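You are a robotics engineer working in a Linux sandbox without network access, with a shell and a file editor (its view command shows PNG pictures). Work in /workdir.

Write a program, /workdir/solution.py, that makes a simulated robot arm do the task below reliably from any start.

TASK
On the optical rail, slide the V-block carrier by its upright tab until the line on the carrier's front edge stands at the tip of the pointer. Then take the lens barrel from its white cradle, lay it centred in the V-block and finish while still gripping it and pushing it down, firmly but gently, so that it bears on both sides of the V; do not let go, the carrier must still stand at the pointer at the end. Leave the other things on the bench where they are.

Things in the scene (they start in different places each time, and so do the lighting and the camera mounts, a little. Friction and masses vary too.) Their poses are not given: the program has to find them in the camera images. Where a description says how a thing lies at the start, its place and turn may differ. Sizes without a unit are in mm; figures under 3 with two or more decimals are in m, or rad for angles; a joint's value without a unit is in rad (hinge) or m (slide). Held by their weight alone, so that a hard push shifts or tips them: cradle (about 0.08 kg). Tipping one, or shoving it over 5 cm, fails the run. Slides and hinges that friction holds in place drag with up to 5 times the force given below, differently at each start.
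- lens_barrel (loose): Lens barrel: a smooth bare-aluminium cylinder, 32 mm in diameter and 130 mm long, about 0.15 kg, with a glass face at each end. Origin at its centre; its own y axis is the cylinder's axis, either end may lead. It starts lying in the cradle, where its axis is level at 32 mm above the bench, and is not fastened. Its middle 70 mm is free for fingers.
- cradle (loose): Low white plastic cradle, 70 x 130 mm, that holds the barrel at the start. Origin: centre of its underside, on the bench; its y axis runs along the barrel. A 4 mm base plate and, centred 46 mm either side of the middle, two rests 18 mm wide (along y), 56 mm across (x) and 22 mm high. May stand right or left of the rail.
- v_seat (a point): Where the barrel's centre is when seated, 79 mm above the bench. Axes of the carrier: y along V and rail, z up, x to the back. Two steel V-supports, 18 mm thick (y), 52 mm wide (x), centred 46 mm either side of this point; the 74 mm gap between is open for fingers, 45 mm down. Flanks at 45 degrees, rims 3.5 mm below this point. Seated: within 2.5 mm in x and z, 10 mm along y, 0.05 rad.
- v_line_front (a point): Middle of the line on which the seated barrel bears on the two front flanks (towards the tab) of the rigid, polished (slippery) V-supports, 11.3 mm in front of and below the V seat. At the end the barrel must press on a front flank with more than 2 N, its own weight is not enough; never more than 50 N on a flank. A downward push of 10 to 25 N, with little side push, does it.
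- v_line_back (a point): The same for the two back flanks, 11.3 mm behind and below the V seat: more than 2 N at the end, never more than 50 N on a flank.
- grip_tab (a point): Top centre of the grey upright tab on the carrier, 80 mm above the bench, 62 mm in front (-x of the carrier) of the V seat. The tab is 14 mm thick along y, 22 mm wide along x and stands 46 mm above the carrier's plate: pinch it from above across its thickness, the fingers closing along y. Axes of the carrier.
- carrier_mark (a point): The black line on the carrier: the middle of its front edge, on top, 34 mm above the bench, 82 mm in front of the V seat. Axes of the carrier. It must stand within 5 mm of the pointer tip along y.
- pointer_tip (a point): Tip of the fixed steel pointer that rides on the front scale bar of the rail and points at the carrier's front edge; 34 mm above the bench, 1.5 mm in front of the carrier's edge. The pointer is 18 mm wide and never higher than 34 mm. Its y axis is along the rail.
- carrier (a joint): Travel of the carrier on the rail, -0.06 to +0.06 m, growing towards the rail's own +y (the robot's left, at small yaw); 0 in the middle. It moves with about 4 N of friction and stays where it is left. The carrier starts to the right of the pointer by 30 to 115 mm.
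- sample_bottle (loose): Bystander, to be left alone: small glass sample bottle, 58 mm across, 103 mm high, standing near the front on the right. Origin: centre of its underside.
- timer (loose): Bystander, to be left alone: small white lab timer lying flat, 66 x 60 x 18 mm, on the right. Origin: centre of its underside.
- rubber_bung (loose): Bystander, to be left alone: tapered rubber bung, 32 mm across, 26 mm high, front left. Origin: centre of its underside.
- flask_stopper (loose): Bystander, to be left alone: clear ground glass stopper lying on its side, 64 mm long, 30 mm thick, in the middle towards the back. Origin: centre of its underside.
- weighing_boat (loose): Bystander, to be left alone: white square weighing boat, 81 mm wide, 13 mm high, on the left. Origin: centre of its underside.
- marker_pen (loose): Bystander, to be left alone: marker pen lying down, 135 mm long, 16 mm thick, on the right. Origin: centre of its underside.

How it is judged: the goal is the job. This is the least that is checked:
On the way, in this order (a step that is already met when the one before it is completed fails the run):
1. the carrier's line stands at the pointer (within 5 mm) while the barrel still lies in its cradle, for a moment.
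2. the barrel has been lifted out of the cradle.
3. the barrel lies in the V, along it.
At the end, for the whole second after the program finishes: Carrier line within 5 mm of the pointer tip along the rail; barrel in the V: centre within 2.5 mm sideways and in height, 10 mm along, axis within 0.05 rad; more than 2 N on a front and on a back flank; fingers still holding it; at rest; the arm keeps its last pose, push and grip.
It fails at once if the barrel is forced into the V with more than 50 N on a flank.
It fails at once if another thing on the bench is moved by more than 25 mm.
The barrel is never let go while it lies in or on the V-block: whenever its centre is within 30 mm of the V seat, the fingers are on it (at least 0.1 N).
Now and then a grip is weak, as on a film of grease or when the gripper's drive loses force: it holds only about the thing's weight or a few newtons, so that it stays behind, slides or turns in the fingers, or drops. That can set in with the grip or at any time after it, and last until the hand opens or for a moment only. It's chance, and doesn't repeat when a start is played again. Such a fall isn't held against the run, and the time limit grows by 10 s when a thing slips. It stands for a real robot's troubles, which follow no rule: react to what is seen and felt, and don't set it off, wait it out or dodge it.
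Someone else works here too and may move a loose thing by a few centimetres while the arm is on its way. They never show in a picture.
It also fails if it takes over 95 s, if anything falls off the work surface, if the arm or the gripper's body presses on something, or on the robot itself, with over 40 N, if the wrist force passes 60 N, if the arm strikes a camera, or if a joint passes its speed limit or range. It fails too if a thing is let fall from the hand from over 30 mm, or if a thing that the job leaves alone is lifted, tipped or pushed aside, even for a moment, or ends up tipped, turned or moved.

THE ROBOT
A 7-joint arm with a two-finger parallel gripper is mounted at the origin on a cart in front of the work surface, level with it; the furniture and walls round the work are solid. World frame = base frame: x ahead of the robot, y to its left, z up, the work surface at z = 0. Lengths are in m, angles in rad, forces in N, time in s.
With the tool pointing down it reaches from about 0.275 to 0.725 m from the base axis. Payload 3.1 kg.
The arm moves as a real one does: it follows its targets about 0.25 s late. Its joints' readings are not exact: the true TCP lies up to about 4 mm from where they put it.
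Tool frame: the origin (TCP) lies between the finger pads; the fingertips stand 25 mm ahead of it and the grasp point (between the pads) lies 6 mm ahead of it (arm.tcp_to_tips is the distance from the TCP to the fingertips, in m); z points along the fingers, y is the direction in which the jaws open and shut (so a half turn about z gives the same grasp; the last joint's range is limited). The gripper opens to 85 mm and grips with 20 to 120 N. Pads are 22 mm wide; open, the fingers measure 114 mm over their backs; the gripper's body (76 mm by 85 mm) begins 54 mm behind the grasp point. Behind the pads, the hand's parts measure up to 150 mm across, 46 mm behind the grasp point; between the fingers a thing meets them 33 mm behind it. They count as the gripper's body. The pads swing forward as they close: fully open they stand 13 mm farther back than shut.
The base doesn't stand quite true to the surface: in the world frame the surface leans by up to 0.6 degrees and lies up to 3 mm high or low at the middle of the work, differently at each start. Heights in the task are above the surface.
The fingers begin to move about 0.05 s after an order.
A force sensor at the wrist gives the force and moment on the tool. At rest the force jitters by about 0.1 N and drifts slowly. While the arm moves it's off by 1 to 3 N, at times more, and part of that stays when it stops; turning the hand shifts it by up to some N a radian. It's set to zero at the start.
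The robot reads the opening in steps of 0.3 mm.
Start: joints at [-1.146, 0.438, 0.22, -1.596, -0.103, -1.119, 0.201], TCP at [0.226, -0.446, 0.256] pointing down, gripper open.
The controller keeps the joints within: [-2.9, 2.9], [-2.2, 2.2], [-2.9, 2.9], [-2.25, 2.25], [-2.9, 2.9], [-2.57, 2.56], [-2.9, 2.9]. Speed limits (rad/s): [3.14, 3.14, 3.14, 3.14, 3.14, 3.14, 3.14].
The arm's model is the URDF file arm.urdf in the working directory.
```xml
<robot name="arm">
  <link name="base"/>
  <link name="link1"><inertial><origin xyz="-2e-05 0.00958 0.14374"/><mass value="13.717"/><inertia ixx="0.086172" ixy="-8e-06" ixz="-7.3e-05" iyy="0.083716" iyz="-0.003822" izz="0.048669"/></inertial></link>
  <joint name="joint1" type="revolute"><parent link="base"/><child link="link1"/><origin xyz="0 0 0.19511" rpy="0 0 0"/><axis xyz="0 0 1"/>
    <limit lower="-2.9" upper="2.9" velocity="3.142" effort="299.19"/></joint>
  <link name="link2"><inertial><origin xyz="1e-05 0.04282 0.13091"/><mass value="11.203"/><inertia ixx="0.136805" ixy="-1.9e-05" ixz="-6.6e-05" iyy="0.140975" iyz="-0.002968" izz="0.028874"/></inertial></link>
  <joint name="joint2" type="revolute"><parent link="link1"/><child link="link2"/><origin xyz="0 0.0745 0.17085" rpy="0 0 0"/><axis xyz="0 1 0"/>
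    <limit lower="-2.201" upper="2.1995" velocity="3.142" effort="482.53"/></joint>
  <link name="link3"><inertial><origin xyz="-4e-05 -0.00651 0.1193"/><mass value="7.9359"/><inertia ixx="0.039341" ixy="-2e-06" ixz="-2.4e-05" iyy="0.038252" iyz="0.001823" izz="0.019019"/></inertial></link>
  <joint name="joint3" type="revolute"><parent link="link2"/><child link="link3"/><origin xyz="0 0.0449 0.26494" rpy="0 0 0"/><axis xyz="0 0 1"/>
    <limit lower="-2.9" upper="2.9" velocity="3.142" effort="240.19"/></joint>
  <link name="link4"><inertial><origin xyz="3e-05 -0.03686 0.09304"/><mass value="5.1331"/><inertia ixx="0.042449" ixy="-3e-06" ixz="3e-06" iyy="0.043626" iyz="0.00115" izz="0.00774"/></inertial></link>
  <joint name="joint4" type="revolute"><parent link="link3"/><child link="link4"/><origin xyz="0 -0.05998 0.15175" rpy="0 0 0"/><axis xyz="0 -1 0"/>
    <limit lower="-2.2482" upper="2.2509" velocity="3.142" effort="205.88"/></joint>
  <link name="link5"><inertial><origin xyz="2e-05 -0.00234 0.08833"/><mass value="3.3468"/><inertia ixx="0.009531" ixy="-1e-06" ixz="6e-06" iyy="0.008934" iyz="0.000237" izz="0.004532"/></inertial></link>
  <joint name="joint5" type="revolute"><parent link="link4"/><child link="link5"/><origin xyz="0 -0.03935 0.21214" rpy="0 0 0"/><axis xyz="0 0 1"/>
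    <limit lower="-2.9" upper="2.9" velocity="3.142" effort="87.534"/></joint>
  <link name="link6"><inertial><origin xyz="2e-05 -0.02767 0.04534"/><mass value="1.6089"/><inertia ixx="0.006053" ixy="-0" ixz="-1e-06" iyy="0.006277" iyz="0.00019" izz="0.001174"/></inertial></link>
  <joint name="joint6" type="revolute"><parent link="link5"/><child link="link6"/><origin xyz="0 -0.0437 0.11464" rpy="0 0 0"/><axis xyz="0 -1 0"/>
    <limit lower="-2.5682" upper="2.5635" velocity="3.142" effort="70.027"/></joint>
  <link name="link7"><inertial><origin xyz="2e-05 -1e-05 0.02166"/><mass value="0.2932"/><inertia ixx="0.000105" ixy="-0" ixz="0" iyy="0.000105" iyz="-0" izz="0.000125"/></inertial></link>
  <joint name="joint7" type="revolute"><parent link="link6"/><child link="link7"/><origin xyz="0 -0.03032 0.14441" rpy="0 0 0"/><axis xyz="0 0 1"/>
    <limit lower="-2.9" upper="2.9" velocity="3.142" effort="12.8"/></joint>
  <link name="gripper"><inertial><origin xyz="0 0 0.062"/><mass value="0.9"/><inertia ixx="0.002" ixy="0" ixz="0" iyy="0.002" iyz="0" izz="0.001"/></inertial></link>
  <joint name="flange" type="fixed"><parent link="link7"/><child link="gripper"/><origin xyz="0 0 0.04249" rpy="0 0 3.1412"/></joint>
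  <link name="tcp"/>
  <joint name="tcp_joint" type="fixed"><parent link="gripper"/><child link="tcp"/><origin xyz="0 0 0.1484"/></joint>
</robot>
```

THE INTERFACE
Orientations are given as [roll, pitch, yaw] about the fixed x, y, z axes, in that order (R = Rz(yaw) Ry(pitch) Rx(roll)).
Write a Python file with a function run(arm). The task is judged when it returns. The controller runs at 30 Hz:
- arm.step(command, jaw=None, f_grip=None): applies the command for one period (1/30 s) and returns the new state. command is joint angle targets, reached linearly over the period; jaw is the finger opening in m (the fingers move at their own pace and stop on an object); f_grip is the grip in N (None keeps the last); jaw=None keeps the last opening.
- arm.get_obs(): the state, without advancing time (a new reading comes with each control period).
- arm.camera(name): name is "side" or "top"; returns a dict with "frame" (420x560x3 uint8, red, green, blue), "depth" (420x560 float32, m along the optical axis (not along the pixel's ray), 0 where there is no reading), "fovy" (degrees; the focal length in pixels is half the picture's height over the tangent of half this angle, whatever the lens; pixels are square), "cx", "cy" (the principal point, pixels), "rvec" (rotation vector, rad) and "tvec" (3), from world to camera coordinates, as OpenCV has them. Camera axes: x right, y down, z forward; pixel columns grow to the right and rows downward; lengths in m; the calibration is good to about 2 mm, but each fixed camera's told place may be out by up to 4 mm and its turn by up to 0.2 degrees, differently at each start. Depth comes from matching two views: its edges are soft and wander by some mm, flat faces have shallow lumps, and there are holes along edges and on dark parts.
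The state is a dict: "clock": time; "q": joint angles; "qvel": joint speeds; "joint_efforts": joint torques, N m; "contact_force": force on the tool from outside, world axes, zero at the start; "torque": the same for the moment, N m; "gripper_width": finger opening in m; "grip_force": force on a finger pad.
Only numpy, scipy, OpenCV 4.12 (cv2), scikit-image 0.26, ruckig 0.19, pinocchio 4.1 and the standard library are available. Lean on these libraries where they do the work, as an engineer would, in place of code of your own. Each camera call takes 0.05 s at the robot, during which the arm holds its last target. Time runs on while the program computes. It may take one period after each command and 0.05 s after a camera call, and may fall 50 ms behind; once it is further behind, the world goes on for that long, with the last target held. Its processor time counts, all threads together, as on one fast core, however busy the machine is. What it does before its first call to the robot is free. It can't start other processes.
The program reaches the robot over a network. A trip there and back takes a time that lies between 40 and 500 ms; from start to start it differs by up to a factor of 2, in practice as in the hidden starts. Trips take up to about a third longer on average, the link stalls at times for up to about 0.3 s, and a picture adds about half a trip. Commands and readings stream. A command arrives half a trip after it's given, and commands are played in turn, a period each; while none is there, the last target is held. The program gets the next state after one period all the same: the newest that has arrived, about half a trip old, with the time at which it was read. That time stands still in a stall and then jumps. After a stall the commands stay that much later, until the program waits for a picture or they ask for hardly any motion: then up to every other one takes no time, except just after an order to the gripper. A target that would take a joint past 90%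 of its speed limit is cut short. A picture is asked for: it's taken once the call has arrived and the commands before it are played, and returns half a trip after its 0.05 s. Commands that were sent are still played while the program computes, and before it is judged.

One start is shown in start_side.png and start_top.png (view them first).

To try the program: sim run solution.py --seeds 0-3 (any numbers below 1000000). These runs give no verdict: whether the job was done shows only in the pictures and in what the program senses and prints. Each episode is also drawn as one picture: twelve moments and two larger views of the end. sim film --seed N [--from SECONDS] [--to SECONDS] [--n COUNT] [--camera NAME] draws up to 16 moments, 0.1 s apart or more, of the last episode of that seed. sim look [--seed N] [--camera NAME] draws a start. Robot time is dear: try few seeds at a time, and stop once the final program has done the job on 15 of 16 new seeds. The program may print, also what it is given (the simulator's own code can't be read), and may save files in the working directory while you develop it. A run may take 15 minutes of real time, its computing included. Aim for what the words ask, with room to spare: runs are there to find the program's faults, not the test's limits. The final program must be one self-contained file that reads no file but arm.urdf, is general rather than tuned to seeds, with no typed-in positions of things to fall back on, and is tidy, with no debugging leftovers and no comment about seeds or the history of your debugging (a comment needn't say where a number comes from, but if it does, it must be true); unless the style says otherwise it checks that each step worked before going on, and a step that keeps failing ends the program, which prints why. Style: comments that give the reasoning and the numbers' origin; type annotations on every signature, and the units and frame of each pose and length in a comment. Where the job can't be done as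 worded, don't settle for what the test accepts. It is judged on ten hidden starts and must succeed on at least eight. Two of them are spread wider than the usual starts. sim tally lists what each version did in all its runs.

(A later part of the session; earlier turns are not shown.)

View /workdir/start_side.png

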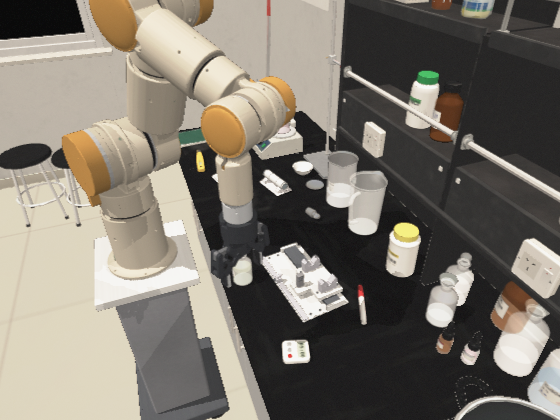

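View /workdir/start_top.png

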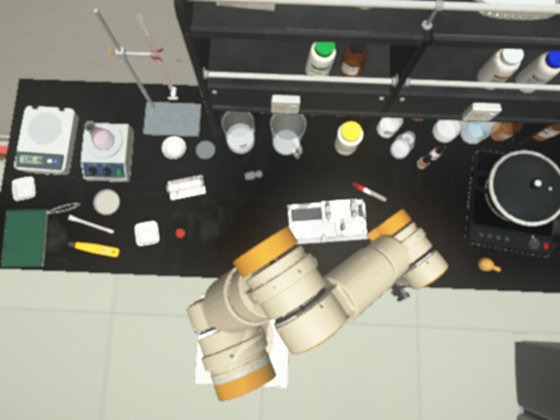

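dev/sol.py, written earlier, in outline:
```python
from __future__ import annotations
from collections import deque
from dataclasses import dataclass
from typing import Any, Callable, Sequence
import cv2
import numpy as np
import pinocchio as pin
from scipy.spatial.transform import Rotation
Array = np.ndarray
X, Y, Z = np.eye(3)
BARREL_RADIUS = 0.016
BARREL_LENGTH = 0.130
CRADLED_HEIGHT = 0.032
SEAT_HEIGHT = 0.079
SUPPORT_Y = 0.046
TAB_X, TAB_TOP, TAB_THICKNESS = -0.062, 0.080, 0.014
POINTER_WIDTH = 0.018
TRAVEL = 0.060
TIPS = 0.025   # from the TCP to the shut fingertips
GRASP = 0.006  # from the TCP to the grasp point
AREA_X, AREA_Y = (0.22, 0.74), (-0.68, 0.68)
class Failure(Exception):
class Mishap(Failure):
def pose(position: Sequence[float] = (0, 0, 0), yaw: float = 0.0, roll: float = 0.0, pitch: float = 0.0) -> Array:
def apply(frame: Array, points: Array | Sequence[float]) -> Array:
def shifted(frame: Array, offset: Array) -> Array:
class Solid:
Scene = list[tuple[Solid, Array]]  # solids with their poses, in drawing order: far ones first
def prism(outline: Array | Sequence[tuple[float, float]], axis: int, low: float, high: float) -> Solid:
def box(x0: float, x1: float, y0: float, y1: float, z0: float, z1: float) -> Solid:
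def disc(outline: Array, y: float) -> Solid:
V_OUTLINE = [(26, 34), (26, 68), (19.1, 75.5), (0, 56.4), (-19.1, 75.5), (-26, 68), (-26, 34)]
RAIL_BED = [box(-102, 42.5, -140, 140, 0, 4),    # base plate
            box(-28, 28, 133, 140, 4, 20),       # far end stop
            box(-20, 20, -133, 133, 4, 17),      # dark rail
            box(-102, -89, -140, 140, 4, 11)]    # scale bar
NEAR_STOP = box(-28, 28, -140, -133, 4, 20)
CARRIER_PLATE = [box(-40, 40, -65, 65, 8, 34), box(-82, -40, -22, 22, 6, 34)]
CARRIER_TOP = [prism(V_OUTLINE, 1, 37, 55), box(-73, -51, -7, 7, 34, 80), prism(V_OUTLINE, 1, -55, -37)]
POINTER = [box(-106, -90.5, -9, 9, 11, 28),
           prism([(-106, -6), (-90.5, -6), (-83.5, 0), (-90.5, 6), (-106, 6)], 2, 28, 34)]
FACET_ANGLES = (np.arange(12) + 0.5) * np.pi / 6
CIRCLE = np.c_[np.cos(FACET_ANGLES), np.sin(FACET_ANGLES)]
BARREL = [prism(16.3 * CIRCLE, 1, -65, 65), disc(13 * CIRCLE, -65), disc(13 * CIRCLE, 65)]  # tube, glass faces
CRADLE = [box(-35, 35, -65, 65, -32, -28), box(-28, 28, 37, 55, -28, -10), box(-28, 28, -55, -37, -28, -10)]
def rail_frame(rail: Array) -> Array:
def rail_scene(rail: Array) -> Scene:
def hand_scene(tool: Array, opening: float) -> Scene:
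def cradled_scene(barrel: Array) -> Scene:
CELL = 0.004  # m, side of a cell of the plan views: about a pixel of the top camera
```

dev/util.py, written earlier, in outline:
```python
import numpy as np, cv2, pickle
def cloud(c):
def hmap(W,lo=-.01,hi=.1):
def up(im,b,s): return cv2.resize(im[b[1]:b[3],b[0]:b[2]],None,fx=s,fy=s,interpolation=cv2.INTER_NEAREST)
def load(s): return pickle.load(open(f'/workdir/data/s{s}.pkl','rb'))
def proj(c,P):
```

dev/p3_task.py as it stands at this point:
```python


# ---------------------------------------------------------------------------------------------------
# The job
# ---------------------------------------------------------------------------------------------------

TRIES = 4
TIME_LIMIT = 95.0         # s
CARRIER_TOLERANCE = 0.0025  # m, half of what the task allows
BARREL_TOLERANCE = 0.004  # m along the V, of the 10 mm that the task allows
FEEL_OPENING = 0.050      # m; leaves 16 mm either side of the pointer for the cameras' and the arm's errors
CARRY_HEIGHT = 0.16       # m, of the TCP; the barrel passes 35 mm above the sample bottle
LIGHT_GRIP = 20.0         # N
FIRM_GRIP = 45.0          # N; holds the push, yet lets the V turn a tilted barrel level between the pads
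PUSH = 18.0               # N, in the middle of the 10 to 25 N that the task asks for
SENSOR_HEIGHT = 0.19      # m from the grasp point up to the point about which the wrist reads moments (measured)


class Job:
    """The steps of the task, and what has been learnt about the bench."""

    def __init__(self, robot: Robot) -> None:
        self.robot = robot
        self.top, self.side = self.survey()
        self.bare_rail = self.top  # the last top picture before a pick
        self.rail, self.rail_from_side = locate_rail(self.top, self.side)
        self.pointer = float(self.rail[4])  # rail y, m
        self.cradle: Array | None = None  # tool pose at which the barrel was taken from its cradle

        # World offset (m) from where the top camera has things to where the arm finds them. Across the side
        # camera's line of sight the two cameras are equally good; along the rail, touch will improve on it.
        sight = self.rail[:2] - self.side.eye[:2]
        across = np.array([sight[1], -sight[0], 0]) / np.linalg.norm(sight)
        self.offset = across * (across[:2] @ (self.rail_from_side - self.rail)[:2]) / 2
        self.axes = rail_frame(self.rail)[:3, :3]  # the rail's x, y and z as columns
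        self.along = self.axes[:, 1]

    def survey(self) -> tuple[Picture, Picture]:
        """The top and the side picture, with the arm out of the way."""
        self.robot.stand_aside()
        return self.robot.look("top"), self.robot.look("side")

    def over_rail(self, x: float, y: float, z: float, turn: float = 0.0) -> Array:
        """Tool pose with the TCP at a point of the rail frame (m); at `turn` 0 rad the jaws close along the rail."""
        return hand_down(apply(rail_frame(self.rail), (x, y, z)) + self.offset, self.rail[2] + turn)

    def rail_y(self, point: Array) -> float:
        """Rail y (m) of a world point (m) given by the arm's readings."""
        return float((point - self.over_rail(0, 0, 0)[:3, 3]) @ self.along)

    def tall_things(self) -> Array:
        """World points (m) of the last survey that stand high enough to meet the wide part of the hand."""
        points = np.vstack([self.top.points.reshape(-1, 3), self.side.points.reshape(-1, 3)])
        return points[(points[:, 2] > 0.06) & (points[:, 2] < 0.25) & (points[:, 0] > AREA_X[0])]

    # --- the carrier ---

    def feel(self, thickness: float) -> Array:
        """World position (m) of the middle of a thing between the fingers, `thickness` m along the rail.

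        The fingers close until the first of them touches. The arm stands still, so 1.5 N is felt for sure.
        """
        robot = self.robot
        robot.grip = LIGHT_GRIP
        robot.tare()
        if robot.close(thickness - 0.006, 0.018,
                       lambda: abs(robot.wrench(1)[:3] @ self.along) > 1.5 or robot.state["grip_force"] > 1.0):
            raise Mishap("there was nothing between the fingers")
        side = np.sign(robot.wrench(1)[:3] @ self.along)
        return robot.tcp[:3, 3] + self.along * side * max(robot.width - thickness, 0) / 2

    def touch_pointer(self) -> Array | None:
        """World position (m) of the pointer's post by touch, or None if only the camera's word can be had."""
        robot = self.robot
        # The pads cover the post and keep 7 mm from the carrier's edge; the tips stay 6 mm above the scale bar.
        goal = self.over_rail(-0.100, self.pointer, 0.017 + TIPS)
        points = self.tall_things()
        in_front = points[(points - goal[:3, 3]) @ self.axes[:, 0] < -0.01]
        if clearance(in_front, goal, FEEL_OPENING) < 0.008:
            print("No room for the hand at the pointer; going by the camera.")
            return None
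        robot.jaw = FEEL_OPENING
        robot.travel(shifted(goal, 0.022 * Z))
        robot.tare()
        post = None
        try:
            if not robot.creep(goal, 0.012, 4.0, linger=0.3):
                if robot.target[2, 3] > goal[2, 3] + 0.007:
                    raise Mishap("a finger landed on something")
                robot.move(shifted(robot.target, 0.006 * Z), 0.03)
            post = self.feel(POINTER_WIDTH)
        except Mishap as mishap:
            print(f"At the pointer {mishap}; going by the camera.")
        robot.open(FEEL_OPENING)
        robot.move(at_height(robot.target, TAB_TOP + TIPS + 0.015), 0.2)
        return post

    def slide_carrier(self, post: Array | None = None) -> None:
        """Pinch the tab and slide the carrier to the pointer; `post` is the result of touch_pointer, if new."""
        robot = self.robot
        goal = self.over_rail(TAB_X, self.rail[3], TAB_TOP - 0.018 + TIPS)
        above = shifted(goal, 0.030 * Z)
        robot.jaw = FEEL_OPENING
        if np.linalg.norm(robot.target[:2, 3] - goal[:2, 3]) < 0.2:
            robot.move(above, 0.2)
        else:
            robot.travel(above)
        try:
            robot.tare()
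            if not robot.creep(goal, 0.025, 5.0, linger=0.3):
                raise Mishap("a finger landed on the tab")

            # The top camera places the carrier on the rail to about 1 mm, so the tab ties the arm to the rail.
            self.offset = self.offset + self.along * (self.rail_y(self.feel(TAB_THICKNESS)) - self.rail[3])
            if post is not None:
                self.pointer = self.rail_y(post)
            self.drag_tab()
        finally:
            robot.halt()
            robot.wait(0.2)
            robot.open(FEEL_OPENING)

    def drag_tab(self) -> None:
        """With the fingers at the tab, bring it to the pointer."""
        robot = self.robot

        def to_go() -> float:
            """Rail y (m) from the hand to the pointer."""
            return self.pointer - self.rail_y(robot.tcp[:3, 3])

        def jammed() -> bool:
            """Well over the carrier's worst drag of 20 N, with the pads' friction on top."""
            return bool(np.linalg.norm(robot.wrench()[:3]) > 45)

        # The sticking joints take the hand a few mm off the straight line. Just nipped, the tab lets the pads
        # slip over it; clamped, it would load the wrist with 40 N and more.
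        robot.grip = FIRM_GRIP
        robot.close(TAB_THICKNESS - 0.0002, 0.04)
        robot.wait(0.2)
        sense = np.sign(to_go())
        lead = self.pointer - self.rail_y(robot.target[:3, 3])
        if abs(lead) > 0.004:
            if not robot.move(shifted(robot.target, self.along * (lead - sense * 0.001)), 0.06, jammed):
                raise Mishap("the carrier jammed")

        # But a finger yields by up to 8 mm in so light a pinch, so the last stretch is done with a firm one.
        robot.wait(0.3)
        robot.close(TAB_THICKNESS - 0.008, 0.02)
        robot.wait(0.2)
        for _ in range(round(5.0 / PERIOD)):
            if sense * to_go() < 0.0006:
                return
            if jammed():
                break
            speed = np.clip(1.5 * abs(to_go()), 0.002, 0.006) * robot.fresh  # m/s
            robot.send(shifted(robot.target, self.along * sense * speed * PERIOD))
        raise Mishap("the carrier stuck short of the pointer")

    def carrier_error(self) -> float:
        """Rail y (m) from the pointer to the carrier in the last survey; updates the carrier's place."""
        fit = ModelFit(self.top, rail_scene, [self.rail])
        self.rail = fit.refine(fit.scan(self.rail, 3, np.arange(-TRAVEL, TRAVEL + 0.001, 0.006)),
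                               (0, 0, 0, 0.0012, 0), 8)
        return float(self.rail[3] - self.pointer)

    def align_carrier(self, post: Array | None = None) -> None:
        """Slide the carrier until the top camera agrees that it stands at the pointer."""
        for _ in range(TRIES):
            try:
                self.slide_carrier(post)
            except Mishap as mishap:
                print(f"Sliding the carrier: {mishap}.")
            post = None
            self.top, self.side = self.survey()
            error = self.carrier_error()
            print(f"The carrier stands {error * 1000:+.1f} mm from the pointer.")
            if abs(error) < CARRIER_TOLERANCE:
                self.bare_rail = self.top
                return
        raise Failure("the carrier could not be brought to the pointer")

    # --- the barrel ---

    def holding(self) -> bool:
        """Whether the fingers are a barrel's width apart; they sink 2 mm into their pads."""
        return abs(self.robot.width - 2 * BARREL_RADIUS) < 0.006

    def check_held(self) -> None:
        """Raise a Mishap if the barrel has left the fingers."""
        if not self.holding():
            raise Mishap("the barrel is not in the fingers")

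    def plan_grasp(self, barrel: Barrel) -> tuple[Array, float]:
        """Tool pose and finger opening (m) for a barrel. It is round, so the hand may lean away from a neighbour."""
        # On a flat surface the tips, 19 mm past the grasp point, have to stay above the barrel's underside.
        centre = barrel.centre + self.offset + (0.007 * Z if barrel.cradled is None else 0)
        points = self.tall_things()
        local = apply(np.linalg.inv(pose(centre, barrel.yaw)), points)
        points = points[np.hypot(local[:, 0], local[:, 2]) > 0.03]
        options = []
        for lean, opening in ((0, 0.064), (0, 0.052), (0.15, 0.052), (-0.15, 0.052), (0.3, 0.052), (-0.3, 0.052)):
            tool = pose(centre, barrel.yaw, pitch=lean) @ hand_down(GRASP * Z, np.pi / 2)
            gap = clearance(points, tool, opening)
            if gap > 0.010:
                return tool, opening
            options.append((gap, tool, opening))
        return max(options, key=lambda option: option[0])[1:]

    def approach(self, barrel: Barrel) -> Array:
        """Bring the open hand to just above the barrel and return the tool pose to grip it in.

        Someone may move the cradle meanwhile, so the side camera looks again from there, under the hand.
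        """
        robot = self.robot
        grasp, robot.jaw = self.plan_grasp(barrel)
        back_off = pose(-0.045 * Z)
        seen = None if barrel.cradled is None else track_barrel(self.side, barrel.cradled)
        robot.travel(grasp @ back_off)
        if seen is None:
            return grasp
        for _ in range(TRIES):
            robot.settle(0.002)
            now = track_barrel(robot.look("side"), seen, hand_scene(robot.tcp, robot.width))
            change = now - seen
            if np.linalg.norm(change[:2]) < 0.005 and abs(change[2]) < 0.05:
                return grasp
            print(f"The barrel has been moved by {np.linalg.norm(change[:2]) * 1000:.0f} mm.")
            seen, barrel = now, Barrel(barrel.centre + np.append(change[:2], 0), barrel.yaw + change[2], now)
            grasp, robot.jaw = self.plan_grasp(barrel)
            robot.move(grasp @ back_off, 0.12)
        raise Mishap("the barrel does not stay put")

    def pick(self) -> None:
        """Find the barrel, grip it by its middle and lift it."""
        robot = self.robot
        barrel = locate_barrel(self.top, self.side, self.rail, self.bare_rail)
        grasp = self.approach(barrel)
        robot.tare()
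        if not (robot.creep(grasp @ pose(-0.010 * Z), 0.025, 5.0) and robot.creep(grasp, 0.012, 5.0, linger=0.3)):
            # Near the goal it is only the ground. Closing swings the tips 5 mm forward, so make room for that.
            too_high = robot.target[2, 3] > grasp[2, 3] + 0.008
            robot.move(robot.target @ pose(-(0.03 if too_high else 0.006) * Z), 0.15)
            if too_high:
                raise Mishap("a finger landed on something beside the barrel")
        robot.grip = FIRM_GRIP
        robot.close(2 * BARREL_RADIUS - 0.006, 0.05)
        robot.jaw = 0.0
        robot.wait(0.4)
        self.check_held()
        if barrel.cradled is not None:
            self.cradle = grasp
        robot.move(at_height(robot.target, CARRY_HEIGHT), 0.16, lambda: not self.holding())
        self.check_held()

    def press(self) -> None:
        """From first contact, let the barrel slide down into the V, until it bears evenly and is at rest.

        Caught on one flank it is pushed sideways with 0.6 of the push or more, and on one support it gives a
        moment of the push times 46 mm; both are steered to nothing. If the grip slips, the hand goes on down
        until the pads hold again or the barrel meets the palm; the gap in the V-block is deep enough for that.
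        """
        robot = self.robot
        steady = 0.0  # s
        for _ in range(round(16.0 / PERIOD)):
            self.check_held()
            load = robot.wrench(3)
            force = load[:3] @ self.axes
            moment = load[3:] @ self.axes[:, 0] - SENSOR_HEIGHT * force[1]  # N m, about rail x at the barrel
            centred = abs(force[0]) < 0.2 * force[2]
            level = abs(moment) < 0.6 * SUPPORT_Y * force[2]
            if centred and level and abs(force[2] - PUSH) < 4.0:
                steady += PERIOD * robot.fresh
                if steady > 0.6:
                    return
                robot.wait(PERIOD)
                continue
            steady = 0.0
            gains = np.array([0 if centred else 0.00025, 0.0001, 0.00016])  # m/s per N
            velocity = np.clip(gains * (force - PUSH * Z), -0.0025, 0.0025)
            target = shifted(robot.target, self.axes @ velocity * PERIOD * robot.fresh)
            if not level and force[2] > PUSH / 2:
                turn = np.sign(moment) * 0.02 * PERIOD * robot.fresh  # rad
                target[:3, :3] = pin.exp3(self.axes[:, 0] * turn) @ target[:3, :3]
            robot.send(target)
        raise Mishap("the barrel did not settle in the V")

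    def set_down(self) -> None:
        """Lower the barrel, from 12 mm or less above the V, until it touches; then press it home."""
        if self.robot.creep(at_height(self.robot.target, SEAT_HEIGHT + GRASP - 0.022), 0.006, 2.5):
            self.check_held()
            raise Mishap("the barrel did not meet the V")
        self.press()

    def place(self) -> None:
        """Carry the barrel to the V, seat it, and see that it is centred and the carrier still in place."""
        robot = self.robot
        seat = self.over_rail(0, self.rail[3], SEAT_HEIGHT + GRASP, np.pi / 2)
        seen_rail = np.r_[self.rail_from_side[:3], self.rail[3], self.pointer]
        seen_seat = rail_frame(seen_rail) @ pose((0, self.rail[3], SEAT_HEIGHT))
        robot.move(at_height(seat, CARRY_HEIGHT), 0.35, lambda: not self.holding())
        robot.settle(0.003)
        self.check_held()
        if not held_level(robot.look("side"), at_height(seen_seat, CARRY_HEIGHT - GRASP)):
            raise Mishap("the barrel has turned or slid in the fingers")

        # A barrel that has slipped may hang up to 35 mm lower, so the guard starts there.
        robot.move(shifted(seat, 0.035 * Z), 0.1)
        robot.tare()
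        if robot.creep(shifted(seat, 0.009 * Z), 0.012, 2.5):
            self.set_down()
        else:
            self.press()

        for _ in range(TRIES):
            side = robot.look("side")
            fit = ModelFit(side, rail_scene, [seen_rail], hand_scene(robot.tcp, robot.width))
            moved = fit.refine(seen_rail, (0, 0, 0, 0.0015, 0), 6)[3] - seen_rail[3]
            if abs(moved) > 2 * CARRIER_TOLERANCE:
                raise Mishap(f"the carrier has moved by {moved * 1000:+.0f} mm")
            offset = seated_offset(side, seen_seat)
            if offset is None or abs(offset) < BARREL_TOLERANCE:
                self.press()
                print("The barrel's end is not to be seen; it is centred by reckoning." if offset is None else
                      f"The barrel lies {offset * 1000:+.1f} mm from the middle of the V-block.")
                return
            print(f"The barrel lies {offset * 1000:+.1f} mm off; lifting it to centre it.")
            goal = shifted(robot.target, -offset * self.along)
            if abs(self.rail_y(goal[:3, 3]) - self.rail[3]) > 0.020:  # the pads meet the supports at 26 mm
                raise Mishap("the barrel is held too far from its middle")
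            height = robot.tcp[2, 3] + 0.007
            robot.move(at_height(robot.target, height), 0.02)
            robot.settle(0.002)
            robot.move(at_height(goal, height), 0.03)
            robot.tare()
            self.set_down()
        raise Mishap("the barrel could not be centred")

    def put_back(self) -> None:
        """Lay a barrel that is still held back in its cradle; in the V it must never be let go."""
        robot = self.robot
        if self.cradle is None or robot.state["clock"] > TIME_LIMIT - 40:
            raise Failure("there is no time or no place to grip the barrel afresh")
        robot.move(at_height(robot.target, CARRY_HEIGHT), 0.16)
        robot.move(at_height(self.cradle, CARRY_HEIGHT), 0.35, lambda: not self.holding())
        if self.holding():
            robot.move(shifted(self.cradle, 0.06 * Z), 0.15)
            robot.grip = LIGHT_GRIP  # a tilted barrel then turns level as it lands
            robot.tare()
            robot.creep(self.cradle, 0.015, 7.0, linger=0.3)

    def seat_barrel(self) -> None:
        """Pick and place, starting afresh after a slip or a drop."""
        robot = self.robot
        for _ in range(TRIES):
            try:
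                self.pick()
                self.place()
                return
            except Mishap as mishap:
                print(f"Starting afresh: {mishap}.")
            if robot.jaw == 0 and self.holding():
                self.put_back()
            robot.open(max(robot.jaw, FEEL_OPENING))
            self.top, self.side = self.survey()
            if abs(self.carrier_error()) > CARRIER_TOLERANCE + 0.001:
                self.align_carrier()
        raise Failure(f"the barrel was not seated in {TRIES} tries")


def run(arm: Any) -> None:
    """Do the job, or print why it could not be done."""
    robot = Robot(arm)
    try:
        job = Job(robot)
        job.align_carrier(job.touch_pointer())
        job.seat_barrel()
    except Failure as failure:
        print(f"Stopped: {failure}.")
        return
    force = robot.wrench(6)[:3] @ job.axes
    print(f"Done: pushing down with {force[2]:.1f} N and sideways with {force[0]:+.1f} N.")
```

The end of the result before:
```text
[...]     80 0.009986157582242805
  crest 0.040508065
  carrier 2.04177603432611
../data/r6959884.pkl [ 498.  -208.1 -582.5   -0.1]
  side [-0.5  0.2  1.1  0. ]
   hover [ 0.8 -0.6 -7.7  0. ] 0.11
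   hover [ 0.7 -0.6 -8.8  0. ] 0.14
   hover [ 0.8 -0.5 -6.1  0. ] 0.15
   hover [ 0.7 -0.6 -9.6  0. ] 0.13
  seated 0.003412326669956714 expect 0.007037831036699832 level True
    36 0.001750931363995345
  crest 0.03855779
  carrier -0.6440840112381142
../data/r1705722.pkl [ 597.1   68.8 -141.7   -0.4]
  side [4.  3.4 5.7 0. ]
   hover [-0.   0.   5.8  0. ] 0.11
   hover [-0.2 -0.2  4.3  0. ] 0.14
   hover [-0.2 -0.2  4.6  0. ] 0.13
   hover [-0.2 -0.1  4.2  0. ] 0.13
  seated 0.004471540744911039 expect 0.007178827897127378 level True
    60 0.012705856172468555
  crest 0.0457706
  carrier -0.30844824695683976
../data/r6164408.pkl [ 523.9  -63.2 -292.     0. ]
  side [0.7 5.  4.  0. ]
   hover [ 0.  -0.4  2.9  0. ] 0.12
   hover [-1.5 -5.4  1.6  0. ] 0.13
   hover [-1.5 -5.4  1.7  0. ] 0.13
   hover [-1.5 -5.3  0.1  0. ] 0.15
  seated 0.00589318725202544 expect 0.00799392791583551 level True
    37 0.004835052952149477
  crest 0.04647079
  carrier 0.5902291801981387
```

```bash
cd /workdir/dev; python - <<'E'
s=open('p3_task.py').read()
a=s.index("        # But a finger yields");b=s.index("        for _ in range(round(5.0")
s=s[:a]+'''        # Under load the arm stops some mm behind its target, so the last stretch goes by its readings.
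        robot.wait(0.4)
'''+s[b:]
s=s.replace("robot.move(shifted(robot.target, self.along * (lead - sense * 0.001))","robot.move(shifted(robot.target, self.along * lead)")
s=s.replace("if sense * to_go() < 0.0006:","if sense * to_go() < 0.0003:")
open('p3_task.py','w').write(s)
E
cat p1_vision.py p2_robot.py p3_task.py > sol.py
OMP_NUM_THREADS=1 python -c "
from sol import *
from util import load
for s in range(8):
    d=load(s);top,side=Picture('top',d['top'][0]),Picture('side',d['side'][0]);a,b=locate_rail(top,side)
    B=locate_barrel(top,side,a,top);x=track_barrel(side,B.cradled);y=ModelFit(side,cradled_scene,[x]).refine(x,BARREL_STEPS,10)
    print(s,B.cradled.round(4),(x-B.cradled).round(4),[round(seated_offset(side,pose((k[0],k[1],.032),k[2]))*1000,1) for k in (x,y)], ((b-a)*1000).round(1))
"; cat sol.py rec.py > x.py; cd ..; sim run dev/x.py --seeds 6-9
```

```text
0 [4.581e-01 2.872e-01 6.096e-01 5.000e-04] [-0.0048  0.0075 -0.007   0.    ] [-0.6, 0.5] [-5.9  3.  -0.2 -2.   0. ]
1 [ 0.4537 -0.0803  0.175  -0.0008] [ 0.0044 -0.0079 -0.0034  0.    ] [-3.5, -1.0] [  4.2 -10.4   0.1  -2.1   0. ]
2 [ 0.4519  0.0839 -0.3507  0.0033] [-0.0024  0.0083  0.0134  0.    ] [0.8, 1.2] [-2.6  5.  -0.3 -1.9  0. ]
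3 [ 4.981e-01 -2.080e-01 -5.824e-01 -2.000e-04] [-0.0003  0.0002  0.0013  0.    ] [-0.1, 2.6] [-0.4 -3.8 -1.3 -1.   0. ]
4 [ 5.971e-01  6.880e-02 -1.412e-01 -4.000e-04] [0.004  0.0031 0.0036 0.    ] [1.6, 4.8] [ 4.3  1.   5.  -1.5  0. ]
5 [ 5.238e-01 -6.290e-02 -2.896e-01 -3.000e-04] [0.0008 0.005  0.0018 0.    ] [0.4, 0.6] [ 0.1  6.4  0.7 -1.2  0. ]
6 [ 4.989e-01  2.568e-01 -3.790e-02 -3.000e-04] [ 0.0051  0.0113 -0.0095  0.    ] [0.3, 0.3] [ 2.1  7.6 -3.9 -1.1  0. ]
7 [ 0.5506 -0.072   0.3027 -0.0026] [-0.0044 -0.     -0.0019  0.    ] [0.5, 0.1] [-5.5  5.5  3.2 -1.9  0. ]
seed 6: ran (46.54 s, 0.96 s of it while the program computed)
  peaks (forces smoothed over 0.04 s; joint_speed as a share of its limit): {'wrist_N': 21.66, 'joint_speed': 0.47}
  printed:
    The carrier stands -0.1 mm from the pointer.
    The barrel lies +0.8 mm from the middle of the V-block.
    Done: pushing down with 20.0 N and sideways with -2.5 N.
    data/r1682379.pkl
seed 7: ran (48.18 s, 0.96 s of it while the program computed)
  peaks (forces smoothed over 0.04 s; joint_speed as a share of its limit): {'wrist_N': 38.04, 'joint_speed': 0.57}
  printed:
    The carrier stands +0.1 mm from the pointer.
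    The barrel lies -3.2 mm from the middle of the V-block.
    Done: pushing down with 19.9 N and sideways with -1.1 N.
    data/r6842236.pkl
seed 8: ran (51.8 s, 1.07 s of it while the program computed)
  peaks (forces smoothed over 0.04 s; joint_speed as a share of its limit): {'wrist_N': 19.75, 'joint_speed': 0.47}
  printed:
    The carrier stands +0.1 mm from the pointer.
    The barrel has been moved by 6 mm.
    The barrel lies +9.4 mm off; lifting it to centre it.
    The barrel lies +0.8 mm from the middle of the V-block.
    Done: pushing down with 20.2 N and sideways with -3.5 N.
    data/r2201674.pkl
seed 9: ran (57.83 s, 0.9 s of it while the program computed)
  peaks (forces smoothed over 0.04 s; joint_speed as a share of its limit): {'wrist_N': 35.75, 'joint_speed': 0.57}
  printed:
    The carrier stands -0.3 mm from the pointer.
    The barrel lies -5.3 mm off; lifting it to centre it.
    The barrel lies +0.7 mm from the middle of the V-block.
    Done: pushing down with 18.1 N and sideways with -0.9 N.
    data/r1798462.pkl
seed 6 drawn, picture: /workdir/pics/film_19_6.png
seed 7 drawn, picture: /workdir/pics/film_19_7.png
seed 8 drawn, picture: /workdir/pics/film_19_8.png
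seed 9 drawn, picture: /workdir/pics/film_19_9.png
4 run
```

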